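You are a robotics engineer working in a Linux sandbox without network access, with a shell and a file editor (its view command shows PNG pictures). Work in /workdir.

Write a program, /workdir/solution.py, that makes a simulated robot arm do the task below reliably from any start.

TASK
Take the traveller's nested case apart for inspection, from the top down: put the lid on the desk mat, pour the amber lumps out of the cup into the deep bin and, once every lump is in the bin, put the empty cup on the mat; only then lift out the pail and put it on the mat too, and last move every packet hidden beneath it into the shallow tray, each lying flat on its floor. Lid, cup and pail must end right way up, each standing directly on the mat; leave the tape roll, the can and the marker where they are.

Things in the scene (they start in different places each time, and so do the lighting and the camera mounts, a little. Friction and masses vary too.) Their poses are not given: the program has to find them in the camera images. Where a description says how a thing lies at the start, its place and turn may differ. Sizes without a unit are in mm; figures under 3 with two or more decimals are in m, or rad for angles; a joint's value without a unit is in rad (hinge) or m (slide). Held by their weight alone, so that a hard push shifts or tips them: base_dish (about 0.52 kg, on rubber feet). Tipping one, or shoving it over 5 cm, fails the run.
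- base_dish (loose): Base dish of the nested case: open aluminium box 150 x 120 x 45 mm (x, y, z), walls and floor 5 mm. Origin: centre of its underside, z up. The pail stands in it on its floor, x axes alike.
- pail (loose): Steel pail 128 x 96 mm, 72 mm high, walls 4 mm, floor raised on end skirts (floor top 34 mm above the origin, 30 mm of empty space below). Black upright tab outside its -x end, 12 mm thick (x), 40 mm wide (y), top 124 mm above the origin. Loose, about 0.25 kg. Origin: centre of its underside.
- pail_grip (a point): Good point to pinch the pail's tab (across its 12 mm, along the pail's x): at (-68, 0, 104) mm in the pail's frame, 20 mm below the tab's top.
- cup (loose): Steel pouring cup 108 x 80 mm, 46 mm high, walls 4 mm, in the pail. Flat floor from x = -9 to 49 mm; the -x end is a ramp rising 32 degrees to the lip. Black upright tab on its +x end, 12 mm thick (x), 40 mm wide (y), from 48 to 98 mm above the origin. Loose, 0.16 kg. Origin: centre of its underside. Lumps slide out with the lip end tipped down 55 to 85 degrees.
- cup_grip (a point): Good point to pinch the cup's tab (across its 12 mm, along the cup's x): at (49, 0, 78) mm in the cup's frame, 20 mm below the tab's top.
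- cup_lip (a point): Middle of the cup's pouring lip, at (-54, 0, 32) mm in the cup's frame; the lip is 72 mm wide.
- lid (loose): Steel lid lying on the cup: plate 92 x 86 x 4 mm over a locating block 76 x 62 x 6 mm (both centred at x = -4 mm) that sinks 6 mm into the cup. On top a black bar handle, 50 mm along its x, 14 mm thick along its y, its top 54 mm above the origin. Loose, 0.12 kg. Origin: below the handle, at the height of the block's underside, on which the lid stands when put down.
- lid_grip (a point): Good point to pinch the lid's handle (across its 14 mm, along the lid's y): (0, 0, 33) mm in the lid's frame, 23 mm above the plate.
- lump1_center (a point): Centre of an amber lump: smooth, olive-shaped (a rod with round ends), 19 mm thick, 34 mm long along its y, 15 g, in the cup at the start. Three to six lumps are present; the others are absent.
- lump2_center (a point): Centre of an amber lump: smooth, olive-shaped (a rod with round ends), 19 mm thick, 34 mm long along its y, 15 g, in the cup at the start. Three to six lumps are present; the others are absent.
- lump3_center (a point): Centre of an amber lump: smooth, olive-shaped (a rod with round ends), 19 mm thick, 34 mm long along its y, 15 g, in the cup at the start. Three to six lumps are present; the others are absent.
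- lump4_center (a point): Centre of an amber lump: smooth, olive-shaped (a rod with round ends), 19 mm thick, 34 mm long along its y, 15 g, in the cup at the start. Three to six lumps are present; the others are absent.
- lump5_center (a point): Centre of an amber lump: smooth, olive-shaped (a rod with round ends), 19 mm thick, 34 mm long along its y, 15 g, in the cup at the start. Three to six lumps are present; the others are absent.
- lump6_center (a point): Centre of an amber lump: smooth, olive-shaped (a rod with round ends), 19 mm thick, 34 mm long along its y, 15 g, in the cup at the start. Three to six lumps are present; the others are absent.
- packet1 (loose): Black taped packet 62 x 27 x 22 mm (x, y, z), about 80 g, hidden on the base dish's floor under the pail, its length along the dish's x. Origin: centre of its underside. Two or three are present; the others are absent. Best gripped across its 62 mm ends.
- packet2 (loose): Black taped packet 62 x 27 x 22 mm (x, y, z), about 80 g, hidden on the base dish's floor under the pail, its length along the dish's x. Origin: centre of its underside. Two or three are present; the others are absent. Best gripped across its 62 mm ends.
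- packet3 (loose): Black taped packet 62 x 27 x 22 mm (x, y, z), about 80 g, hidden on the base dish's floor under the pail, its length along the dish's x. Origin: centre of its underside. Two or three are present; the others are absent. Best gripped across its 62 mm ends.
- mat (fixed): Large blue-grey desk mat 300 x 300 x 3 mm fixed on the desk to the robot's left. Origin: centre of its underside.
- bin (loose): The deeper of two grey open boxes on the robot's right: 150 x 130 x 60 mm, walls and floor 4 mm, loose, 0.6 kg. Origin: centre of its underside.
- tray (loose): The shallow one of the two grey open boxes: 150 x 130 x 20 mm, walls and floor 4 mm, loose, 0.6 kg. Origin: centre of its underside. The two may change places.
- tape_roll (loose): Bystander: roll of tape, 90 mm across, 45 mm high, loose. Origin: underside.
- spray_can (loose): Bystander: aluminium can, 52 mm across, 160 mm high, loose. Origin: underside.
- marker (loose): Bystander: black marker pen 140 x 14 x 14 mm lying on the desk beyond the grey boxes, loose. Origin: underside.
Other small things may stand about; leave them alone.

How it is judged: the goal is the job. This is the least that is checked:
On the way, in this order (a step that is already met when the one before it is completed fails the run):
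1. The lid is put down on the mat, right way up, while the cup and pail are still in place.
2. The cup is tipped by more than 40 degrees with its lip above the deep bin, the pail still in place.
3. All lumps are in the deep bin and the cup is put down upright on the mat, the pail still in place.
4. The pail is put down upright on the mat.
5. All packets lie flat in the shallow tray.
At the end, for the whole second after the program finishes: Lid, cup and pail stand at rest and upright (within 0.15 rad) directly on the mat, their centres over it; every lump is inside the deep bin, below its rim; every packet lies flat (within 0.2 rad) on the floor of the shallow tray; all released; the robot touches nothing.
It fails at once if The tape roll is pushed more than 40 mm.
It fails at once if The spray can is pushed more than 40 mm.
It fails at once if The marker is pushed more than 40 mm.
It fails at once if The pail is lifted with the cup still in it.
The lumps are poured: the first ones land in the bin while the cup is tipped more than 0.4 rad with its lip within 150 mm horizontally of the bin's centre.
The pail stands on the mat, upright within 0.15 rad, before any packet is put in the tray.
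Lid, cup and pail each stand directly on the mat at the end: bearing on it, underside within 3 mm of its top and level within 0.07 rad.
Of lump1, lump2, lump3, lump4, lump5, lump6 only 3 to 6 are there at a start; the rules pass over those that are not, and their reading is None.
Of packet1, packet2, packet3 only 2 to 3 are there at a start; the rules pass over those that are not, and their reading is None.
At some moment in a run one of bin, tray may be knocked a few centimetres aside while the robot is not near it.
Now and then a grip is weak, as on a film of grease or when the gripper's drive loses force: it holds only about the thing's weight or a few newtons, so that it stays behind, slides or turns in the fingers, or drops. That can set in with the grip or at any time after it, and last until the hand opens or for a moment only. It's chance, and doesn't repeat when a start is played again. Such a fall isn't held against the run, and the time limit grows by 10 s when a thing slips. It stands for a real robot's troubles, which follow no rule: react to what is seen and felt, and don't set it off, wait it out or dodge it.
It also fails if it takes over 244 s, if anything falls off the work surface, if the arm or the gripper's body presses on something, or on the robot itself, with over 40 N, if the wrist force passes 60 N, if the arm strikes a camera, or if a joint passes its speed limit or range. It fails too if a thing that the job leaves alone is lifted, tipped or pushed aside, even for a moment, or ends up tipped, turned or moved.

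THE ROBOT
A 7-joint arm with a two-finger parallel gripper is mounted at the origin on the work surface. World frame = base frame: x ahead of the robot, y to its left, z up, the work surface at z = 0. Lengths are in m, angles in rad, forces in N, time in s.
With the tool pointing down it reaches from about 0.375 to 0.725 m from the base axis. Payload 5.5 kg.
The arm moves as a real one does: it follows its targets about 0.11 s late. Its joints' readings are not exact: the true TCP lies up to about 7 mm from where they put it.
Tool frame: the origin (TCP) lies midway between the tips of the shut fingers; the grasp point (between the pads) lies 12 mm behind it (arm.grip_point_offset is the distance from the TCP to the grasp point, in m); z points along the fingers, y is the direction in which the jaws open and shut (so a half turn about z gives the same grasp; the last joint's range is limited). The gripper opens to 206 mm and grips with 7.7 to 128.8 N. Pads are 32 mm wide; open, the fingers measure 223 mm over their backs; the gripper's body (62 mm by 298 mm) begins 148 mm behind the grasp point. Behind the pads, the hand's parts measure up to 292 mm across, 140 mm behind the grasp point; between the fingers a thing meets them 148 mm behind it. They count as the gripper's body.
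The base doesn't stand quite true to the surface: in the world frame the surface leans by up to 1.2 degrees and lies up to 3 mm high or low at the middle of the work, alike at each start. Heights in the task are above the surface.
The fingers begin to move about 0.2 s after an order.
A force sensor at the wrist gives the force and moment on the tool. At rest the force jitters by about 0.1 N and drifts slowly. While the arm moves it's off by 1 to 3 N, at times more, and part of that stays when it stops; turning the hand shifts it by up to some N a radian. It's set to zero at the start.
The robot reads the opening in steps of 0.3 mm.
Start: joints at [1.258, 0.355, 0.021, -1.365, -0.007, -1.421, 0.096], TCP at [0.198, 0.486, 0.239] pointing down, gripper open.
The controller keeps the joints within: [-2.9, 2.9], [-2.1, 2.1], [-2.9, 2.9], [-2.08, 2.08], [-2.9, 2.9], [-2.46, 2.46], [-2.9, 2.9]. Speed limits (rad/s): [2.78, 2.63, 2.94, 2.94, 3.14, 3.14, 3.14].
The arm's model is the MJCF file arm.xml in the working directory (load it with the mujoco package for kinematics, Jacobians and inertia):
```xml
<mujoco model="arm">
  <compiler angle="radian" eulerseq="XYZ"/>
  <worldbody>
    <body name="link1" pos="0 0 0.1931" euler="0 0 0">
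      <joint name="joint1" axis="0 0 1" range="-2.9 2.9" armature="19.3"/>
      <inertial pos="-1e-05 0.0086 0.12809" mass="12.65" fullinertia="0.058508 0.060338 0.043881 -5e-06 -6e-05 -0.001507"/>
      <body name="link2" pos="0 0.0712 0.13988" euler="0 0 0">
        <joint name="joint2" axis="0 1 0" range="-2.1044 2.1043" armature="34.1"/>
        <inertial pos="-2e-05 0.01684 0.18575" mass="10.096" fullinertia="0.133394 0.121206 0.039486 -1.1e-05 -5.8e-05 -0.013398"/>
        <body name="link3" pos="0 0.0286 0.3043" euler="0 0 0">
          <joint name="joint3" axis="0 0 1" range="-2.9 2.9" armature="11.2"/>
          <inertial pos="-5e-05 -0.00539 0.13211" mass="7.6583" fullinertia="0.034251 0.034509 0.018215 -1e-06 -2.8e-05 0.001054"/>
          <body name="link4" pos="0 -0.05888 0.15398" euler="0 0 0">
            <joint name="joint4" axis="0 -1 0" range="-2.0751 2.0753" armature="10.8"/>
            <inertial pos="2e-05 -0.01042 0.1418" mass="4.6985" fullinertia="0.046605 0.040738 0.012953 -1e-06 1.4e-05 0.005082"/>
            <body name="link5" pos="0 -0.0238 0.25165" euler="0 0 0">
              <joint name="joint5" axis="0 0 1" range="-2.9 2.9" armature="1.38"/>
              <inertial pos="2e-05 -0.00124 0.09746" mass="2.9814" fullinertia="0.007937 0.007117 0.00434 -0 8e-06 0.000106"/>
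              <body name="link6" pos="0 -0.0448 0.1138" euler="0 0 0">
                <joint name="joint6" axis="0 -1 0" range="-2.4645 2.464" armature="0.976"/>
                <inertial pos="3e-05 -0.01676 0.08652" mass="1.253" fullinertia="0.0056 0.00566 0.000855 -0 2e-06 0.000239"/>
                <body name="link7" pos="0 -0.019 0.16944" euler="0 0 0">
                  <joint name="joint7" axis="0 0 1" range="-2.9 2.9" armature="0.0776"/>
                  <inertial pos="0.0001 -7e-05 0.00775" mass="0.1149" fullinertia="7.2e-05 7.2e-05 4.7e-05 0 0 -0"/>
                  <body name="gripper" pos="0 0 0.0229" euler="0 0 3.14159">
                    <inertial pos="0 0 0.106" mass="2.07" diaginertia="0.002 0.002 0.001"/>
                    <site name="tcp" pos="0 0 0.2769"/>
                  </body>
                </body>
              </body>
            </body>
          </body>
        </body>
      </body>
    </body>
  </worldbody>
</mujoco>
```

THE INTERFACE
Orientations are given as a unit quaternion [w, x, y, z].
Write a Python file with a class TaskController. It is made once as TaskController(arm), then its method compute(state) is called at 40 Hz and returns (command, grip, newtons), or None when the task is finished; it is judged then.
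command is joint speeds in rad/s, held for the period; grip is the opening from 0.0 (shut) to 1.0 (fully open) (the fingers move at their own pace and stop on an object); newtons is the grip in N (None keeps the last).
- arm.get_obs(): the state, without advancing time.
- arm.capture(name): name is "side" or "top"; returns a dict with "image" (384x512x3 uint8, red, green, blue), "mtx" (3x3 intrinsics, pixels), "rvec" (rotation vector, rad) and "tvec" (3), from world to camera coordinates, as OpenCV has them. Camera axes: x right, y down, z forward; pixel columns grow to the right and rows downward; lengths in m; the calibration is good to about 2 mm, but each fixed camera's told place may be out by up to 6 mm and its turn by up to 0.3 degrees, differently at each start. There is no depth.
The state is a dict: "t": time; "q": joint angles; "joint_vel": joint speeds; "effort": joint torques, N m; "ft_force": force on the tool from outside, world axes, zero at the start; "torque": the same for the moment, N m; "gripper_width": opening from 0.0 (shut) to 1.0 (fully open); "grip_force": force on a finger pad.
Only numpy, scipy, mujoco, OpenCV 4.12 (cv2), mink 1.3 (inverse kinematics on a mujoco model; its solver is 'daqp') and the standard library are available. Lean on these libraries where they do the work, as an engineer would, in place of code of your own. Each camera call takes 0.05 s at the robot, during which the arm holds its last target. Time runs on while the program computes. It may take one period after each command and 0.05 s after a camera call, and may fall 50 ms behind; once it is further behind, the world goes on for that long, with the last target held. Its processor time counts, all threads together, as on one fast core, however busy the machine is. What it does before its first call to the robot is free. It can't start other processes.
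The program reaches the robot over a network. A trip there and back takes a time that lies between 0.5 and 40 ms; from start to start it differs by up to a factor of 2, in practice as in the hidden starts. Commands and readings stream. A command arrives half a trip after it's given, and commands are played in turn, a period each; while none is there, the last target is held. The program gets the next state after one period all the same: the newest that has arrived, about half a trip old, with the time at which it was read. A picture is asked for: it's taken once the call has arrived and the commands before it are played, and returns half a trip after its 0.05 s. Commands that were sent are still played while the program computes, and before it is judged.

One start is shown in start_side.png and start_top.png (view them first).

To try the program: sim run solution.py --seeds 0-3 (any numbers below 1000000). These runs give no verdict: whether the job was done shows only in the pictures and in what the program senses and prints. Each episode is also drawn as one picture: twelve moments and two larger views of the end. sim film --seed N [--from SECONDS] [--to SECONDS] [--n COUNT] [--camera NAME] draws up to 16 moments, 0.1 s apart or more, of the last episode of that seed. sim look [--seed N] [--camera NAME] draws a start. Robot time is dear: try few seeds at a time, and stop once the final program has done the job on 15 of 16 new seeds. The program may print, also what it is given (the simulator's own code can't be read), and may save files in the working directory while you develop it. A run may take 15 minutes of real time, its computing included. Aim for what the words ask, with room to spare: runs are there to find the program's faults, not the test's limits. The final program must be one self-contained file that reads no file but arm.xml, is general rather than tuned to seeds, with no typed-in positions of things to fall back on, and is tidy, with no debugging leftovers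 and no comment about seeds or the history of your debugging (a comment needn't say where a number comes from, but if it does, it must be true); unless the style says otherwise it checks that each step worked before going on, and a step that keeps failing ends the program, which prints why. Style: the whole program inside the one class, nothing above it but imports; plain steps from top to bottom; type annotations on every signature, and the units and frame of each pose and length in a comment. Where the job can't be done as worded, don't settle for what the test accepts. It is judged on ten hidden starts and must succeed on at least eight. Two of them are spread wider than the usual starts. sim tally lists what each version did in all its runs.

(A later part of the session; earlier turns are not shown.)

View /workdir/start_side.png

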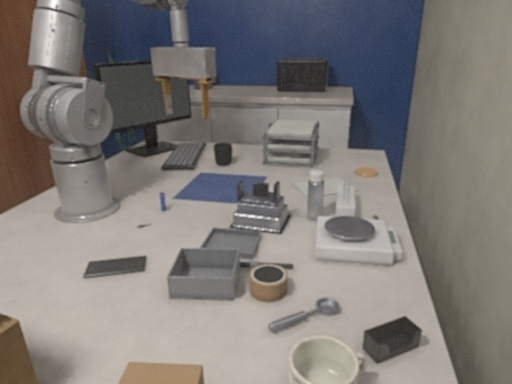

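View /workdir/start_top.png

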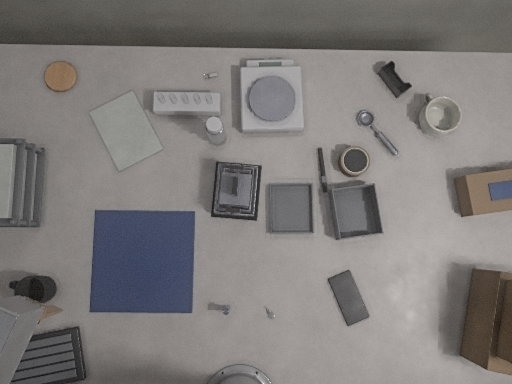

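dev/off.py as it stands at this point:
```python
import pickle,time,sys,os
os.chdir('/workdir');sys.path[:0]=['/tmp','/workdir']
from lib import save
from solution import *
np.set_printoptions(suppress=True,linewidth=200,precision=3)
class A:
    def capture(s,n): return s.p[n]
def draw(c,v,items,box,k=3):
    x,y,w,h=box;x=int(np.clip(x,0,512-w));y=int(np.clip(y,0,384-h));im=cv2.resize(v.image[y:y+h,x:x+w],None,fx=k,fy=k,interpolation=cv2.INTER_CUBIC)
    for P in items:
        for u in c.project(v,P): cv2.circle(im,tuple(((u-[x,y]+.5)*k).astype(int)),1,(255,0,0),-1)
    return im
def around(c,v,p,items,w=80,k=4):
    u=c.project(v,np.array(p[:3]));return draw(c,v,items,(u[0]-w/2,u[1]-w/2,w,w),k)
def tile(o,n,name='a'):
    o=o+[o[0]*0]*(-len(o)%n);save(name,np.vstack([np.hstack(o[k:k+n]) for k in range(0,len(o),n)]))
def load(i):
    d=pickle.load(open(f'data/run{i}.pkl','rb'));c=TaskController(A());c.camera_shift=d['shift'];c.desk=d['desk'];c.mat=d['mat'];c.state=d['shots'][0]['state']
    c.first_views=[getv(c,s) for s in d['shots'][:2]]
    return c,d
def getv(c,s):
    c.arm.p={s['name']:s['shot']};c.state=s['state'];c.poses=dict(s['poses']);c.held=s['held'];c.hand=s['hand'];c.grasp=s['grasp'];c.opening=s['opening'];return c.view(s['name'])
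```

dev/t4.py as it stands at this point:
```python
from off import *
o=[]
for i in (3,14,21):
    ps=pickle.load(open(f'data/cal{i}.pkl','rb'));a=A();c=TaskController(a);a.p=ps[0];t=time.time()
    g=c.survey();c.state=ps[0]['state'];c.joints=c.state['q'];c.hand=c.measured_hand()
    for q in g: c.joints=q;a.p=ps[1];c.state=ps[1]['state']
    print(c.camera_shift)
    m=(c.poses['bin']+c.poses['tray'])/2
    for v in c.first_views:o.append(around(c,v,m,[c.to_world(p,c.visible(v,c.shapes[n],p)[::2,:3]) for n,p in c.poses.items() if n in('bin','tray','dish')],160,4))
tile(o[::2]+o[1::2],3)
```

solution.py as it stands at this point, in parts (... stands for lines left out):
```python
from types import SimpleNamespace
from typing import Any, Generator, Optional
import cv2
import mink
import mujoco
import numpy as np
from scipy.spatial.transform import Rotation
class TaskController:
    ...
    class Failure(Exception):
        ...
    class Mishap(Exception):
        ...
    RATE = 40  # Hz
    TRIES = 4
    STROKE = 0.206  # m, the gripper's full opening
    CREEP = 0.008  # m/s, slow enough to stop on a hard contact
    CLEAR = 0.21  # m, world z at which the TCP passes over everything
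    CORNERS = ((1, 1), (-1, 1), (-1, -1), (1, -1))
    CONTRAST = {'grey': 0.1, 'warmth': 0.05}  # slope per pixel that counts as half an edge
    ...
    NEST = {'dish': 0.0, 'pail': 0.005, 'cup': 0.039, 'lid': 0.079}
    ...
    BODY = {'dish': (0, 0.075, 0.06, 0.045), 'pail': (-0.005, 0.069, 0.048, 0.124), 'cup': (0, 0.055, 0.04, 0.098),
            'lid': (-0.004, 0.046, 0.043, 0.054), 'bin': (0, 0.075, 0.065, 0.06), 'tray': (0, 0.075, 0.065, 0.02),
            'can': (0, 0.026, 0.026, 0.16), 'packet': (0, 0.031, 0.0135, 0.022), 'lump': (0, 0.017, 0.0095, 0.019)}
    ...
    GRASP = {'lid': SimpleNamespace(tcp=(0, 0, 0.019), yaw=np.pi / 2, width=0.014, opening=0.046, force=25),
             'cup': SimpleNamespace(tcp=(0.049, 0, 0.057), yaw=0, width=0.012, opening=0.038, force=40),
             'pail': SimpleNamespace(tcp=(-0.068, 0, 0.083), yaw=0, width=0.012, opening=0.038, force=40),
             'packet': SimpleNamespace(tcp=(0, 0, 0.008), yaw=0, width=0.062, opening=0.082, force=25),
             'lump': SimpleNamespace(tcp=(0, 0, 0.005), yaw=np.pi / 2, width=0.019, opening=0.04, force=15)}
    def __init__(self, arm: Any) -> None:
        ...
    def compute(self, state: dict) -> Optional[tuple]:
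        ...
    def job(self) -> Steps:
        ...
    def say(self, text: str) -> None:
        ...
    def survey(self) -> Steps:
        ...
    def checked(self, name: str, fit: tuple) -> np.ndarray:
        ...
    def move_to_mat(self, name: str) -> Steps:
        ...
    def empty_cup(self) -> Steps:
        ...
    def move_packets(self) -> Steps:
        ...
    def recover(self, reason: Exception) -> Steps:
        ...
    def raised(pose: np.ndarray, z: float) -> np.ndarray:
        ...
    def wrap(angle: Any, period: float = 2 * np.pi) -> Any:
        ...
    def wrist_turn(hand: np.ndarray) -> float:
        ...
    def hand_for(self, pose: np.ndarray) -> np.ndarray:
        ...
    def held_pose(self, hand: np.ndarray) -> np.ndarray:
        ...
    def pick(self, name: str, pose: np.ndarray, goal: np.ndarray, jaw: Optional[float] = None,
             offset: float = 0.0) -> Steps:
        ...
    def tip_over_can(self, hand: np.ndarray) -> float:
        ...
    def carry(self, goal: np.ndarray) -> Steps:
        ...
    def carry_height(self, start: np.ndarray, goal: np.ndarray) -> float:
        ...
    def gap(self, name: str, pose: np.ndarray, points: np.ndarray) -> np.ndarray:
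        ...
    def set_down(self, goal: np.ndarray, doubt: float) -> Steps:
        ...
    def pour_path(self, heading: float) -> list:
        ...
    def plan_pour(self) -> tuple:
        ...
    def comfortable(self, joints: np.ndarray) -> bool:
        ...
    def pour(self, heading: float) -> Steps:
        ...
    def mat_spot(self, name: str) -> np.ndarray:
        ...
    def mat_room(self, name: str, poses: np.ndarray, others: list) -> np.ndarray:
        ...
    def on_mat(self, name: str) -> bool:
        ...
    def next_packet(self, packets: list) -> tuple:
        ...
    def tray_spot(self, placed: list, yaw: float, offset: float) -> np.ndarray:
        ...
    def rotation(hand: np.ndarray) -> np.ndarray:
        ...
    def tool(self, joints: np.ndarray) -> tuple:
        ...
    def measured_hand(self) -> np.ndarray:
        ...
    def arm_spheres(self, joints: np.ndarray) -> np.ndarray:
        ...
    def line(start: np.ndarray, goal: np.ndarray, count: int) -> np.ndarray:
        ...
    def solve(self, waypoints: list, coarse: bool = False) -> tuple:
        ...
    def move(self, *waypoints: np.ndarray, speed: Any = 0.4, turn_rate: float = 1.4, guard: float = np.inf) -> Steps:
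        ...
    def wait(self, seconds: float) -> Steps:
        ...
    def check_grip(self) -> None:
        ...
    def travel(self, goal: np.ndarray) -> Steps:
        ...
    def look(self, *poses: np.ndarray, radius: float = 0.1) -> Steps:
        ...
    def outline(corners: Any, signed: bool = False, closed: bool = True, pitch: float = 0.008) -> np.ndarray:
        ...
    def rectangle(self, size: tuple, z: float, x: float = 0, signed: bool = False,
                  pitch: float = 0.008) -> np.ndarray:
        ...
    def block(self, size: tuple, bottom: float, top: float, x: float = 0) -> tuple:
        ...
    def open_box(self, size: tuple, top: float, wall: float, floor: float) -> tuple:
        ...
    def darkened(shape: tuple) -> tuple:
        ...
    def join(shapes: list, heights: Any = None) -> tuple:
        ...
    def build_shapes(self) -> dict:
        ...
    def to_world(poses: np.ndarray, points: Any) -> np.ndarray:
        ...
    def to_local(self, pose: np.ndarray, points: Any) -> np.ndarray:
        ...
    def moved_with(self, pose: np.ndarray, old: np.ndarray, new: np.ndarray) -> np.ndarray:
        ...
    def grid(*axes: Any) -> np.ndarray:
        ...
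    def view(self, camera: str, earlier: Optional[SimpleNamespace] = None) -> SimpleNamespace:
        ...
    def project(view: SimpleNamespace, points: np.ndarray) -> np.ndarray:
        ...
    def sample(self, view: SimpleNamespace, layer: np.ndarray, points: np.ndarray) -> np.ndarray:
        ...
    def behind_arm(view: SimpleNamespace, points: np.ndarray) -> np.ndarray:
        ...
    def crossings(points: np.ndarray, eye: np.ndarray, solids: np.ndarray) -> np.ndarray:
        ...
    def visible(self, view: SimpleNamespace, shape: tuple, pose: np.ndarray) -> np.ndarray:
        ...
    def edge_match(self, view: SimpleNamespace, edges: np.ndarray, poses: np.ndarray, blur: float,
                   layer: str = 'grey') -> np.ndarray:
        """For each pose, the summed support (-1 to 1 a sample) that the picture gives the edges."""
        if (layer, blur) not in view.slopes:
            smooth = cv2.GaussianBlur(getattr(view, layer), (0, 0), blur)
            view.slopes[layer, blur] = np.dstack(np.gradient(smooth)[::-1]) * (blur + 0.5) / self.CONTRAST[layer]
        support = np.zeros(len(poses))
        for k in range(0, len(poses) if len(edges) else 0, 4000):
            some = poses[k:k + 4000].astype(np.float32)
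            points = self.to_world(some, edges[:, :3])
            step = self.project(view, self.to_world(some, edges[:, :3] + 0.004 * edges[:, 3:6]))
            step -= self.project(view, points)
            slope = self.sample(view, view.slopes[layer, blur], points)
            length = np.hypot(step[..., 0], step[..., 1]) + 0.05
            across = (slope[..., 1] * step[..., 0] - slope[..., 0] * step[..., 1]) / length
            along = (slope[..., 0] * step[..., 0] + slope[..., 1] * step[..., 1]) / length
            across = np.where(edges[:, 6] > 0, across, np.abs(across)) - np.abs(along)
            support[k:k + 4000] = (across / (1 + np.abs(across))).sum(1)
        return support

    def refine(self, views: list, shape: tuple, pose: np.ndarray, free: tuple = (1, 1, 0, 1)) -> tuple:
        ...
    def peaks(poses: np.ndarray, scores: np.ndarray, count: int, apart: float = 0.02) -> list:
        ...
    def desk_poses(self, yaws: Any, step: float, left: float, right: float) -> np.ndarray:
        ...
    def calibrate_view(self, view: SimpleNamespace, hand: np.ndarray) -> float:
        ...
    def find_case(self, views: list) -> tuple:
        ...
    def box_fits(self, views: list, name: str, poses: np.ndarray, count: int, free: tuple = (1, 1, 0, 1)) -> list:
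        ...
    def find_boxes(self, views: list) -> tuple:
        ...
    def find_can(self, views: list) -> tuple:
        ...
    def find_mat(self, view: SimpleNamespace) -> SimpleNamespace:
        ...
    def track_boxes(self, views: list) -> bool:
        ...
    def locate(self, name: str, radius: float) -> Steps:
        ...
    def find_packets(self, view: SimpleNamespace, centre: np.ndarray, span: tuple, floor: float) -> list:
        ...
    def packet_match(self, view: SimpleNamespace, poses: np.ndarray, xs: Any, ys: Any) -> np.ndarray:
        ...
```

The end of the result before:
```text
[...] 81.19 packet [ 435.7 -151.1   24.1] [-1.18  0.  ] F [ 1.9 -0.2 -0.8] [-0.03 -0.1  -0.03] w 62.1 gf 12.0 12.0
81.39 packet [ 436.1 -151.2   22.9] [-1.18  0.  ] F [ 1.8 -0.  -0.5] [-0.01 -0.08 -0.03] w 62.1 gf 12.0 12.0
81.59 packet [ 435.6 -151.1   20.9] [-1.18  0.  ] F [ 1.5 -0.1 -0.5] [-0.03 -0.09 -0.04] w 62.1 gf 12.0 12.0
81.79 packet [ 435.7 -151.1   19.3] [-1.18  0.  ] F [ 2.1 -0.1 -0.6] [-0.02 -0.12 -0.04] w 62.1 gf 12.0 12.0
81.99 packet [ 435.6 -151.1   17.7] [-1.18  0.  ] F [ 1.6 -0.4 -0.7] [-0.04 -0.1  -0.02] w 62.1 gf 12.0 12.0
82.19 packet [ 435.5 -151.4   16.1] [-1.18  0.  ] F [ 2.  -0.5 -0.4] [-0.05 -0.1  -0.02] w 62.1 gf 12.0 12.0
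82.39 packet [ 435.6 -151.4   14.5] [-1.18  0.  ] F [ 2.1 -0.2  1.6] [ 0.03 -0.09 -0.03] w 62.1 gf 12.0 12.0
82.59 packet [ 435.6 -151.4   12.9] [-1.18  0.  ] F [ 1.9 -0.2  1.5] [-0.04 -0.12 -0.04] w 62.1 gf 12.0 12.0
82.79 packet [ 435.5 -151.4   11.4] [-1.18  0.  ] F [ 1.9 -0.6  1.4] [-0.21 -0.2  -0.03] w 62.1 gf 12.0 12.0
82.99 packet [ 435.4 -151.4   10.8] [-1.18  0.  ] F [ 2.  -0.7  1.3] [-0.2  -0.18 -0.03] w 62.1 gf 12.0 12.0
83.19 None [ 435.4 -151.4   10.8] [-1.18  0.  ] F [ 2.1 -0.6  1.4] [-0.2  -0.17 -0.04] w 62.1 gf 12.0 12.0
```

```bash
cd /workdir/dev; cat > t8.py <<'E'
from off import *
o=[];o2=[]
for i in map(int,sys.argv[1:]):
    c,d=load(i);c.shapes['packet']=c.darkened(c.block((62,27),0,22))
    for s in d['shots']:
        if s['who']=='carry' or (s['who']=='pour' and s['name']=='side'):
            v=getv(c,s);p=c.held_pose(c.measured_hand());dz=np.arange(-.04,.006,.001);e=c.visible(v,c.shapes[c.held],p)
            G=c.grid(dz,[-.002,0,.002]);sc=(c.edge_match(v,e,p+np.c_[G[:,1],0*G[:,0],G[:,0],0*G[:,0]],.7)/max(len(e),1)).reshape(-1,3).max(1)
            print(i,c.held,s['who'],len(e),round(dz[sc.argmax()]*1e3),sc.max().round(2),sc[dz<-.008].max().round(2),round(dz[sc[dz<-.008].argmax()]*1e3))
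            if c.held!='packet':o.append(around(c,v,p+[0,0,.03,0],[c.to_world(p,e[:,:3])],80,3))
        if s['who']=='empty_cup':
            v=getv(c,s);R=v.image;red=(R[...,0]-R[...,1])/(R[...,0]+R[...,1]+20);red-=np.median(red);p=c.held_pose(c.measured_hand())
            g=c.to_world(p,c.grid(np.arange(-.05,.05,.008),np.arange(-.036,.04,.008),[.014]))
            o2+=[around(c,v,p,[g[~c.behind_arm(v,g)]],80,3),around(c,v,c.poses['bin'],[],80,3)]
            v.image=np.dstack([red*1500,(v.warmth-np.median(v.warmth))*700,red*0])
            o2+=[around(c,v,p,[],80,3),around(c,v,c.poses['bin'],[],80,3)]
tile(o,8);tile(o2,8,'b')
E
python t8.py 0 1 2 3 4 5
```

View /tmp/a.png

View /tmp/b.png

```text
0 lid carry 92 -4 0.31 0.2 -9
0 cup carry 100 4 0.31 0.18 -15
0 cup pour 101 4 0.4 0.2 -37
0 pail carry 122 2 0.3 0.26 -9
1 lid carry 94 -3 0.31 0.2 -9
1 cup carry 101 3 0.3 0.19 -9
1 cup pour 102 0 0.32 0.14 -10
1 cup carry 102 0 0.31 0.13 -11
1 pail carry 118 -7 0.29 0.27 -9
2 lid carry 84 2 0.34 0.08 -40
2 cup carry 98 2 0.33 0.07 -28
2 cup pour 101 2 0.29 0.12 -9
2 cup carry 101 2 0.35 0.14 -9
2 pail carry 132 3 0.34 0.23 -9
2 packet carry 24 3 0.18 0.18 -36
2 packet carry 29 4 0.2 -0.01 -12
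2 packet carry 29 2 0.26 0.1 -16
3 lid carry 95 3 0.23 0.14 -40
3 cup carry 100 -5 0.26 0.19 -39
3 cup pour 86 4 0.33 0.22 -28
3 cup pour 86 5 0.31 0.24 -40
3 pail carry 121 -5 0.38 0.32 -9
3 packet carry 33 2 0.24 0.11 -15
3 packet carry 32 4 0.25 0.22 -18
4 lid carry 86 -1 0.41 0.23 -18
4 cup carry 98 1 0.33 0.17 -9
4 cup pour 101 -2 0.24 0.09 -9
4 cup carry 101 -2 0.26 0.12 -9
4 pail carry 123 -1 0.33 0.28 -9
4 packet carry 27 -24 0.13 0.13 -24
4 packet carry 25 -40 0.23 0.23 -40
4 packet carry 27 1 0.13 -0.06 -23
5 lid carry 89 1 0.34 0.13 -27
5 cup carry 99 -1 0.31 0.16 -9
5 cup pour 99 3 0.37 0.07 -40
5 pail carry 134 -3 0.38 0.26 -9
5 packet carry 26 0 0.39 0.15 -18
5 packet carry 25 0 0.32 0.1 -38
5 packet carry 29 2 0.23 0.07 -14
```

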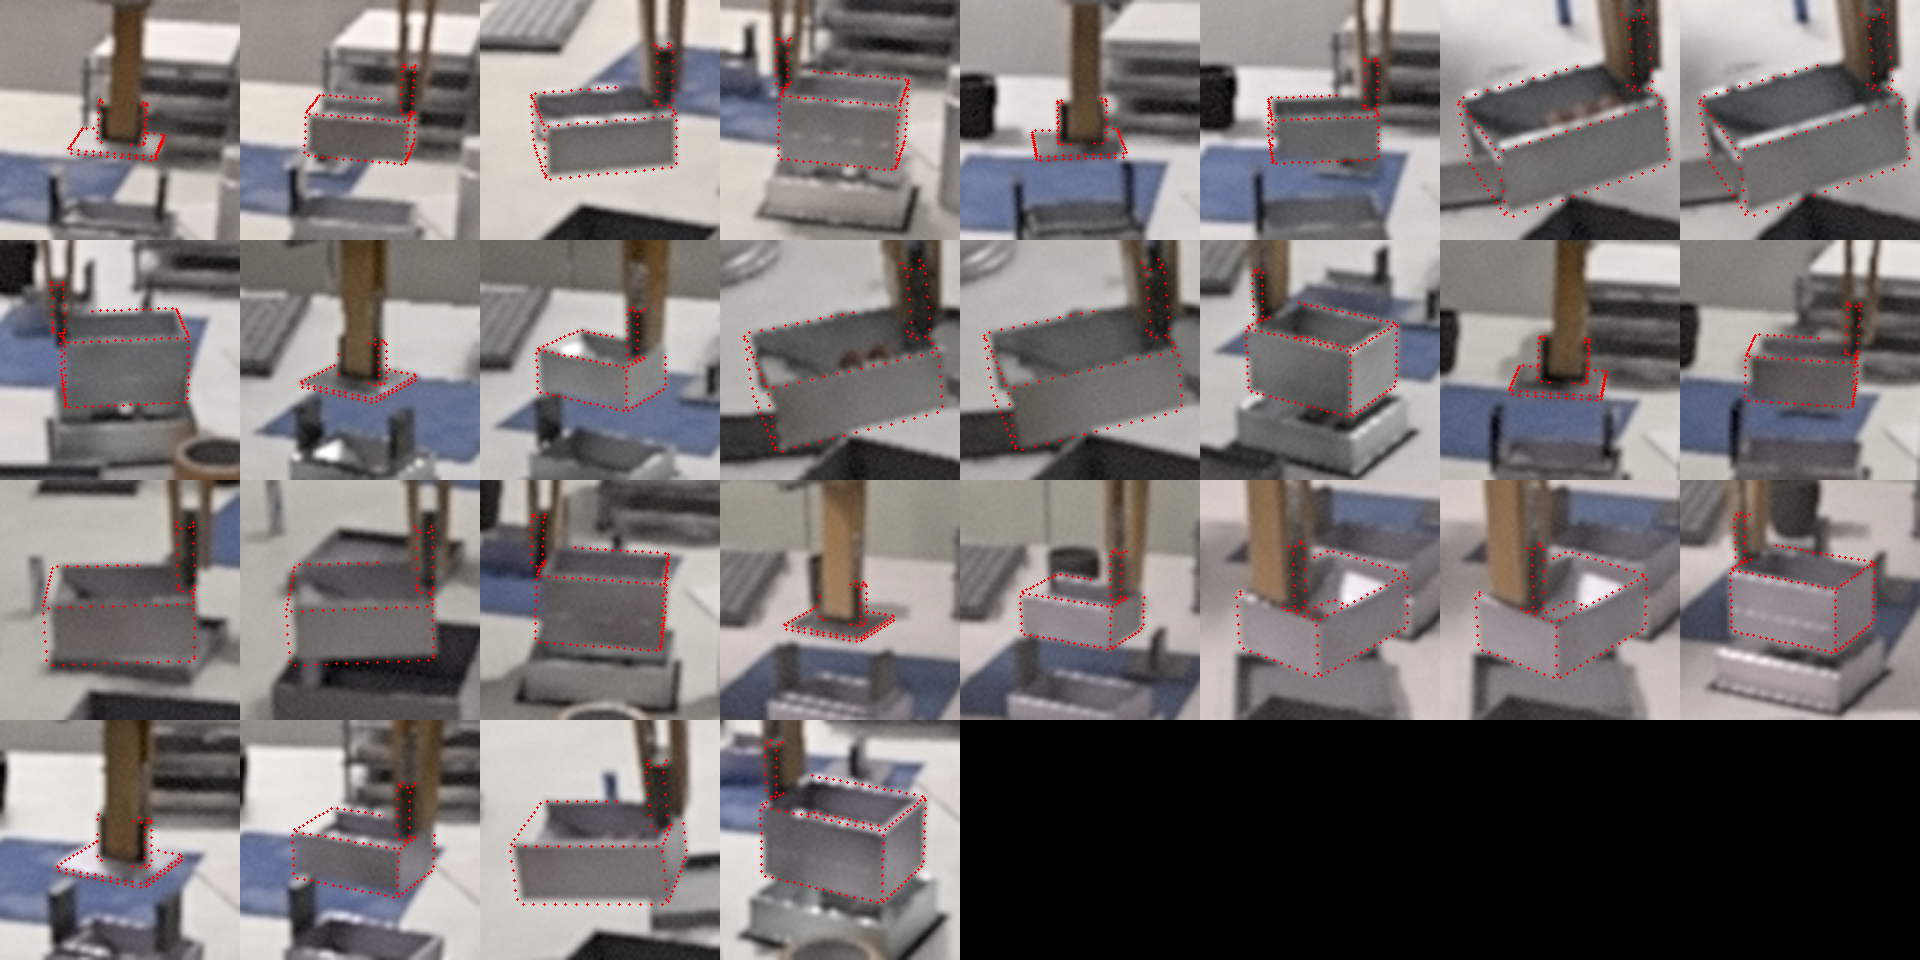

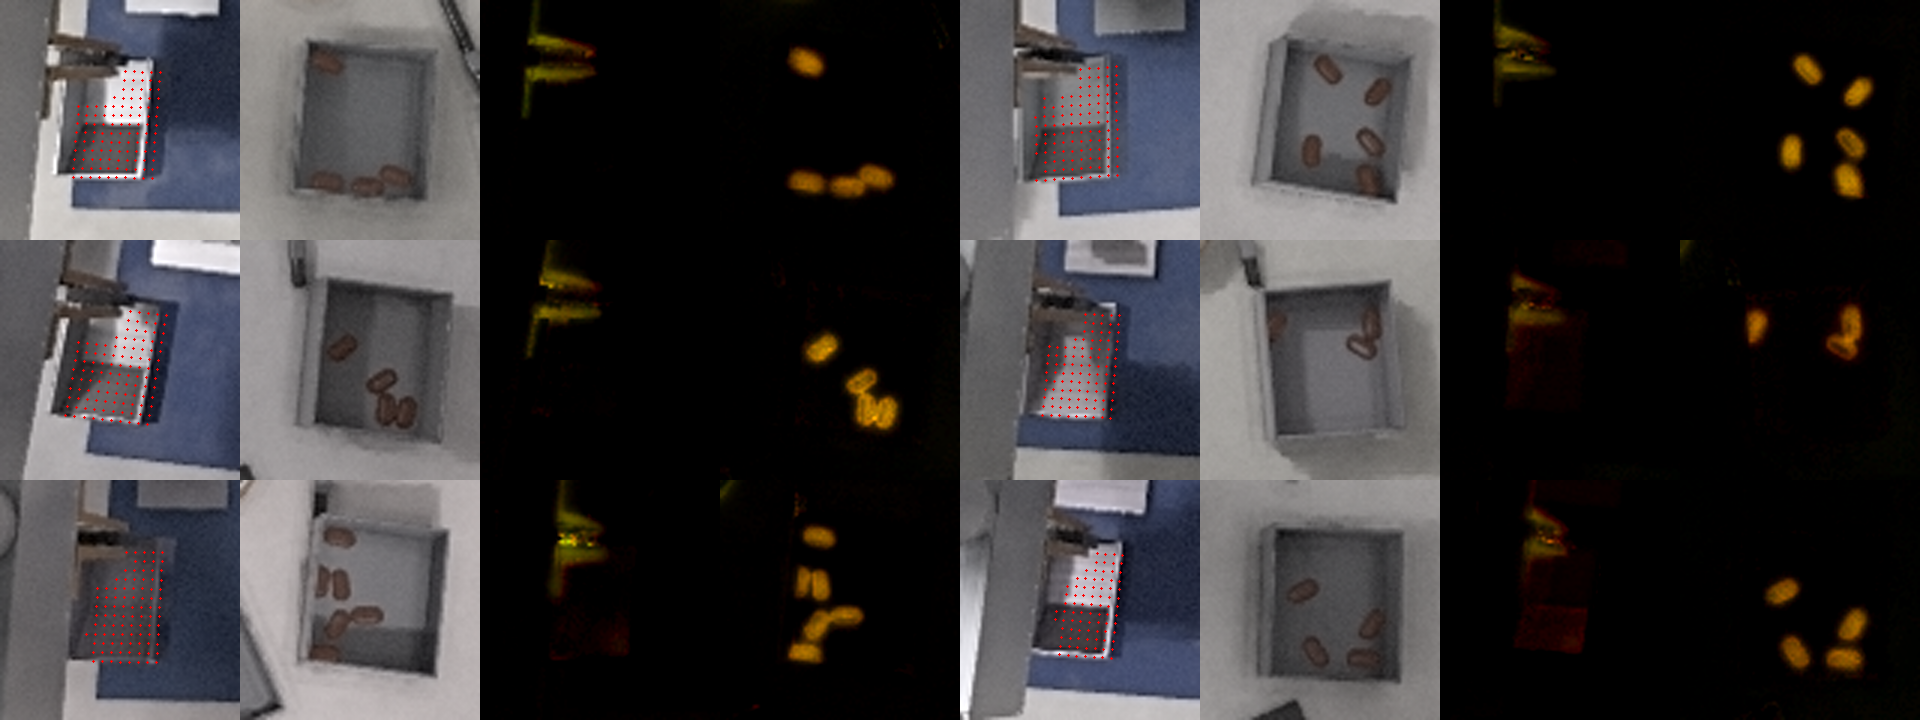

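```bash
cd /workdir/dev; cat > t9.py <<'E'
from off import *
import solution,inspect,textwrap
src=textwrap.dedent(inspect.getsource(TaskController.edge_match))
for gam in (0,1,2.2):
  s=src
  if gam: s=src.replace("    support = np.zeros",f"""        if layer=='grey':
            g=(view.image.mean(2)+15)**{gam};view.slopes[layer,blur]=np.dstack(np.gradient(cv2.GaussianBlur(g,(0,0),blur))[::-1])/cv2.GaussianBlur(g,(0,0),5)[...,None]*np.float32((blur+.5)/.1/{gam})
    support = np.zeros""")
  g_=dict(vars(solution));exec(s,g_);TaskController.edge_match=g_['edge_match'];r=[]
  for i in range(6):
    c,d=load(i)
    for s in d['shots']:
        if s['held'] in c.NEST and s['name']=='side':
            v=getv(c,s);p=c.held_pose(c.measured_hand());dz=np.arange(-.04,.008,.001);e=c.visible(v,c.shapes[c.held],p)
            G=c.grid(dz,[-.002,0,.002]);sc=(c.edge_match(v,e,p+np.c_[G[:,1],0*G[:,0],G[:,0],0*G[:,0]],.7)/max(len(e),1)).reshape(-1,3).max(1)
            r.append([dz[sc.argmax()]*1e3,sc.max(),sc[dz<-.008].max()])
  r=np.array(r);print(gam,r.mean(0),r.std(0));R=[]
  for i in range(24):
    ps=pickle.load(open(f'data/cal{i}.pkl','rb'));a=A();c=TaskController(a);a.p=ps[0]
    g=c.survey();c.state=ps[0]['state'];c.joints=c.state['q'];c.hand=c.measured_hand()
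    for q in g: c.joints=q;a.p=ps[1];c.state=ps[1]['state']
    V=c.first_views;P=c.poses;f=lambda n,p:c.refine(V,c.shapes[n],p)[1]
    R.append([(P[n][2]-(.0019+.017*(P[n][0]-.42)-.0075*(P[n][1]-.08)))*1e3 for n in('dish','bin','tray')]+[f('case',P['dish']),f('case',P['dish'])-f('case',P['dish']+[0,0,0,np.pi]),f('bin',P['bin']),f('tray',P['tray']),f('bin',P['bin'])+f('tray',P['tray'])-f('bin',P['tray'])-f('tray',P['bin']),P['can'][0],c.find_can(V)[1]])
  R=np.array(R);print(R.mean(0),R.std(0),R.min(0),R.max(0),sep='\n')
E
OMP_NUM_THREADS=1 python t9.py
```

```text
0 [0.321 0.321 0.179] [3.252 0.043 0.066]
[ 0.154 -1.918 -1.255  0.411  0.05   0.397  0.478  0.285  0.777  0.801]
[1.449 1.886 2.34  0.023 0.015 0.045 0.055 0.069 0.01  0.11 ]
[-2.283 -5.751 -5.998  0.371  0.023  0.302  0.325  0.135  0.76   0.641]
[2.619 3.409 2.934 0.472 0.086 0.512 0.561 0.415 0.792 1.119]
1 [0.464 0.309 0.174] [3.365 0.043 0.064]
[ 0.109 -1.995 -1.172  0.384  0.047  0.387  0.456  0.281  0.777  0.804]
[1.432 2.126 2.403 0.019 0.015 0.045 0.051 0.066 0.01  0.109]
[-2.283 -5.744 -6.493  0.354  0.019  0.296  0.317  0.137  0.76   0.641]
[2.801 3.412 2.934 0.438 0.079 0.504 0.536 0.409 0.792 1.128]
2.2 [0.464 0.286 0.162] [3.386 0.043 0.06 ]
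Traceback (most recent call last):
  File "/workdir/dev/t9.py", line 21, in <module>
    for q in g: c.joints=q;a.p=ps[1];c.state=ps[1]['state']
             ^
  File "/workdir/solution.py", line 109, in survey
    case = self.checked('case', self.find_case(views))
  File "/workdir/solution.py", line 120, in checked
    raise self.Failure(f'cannot find the {name}')
solution.TaskController.Failure: cannot find the case
```

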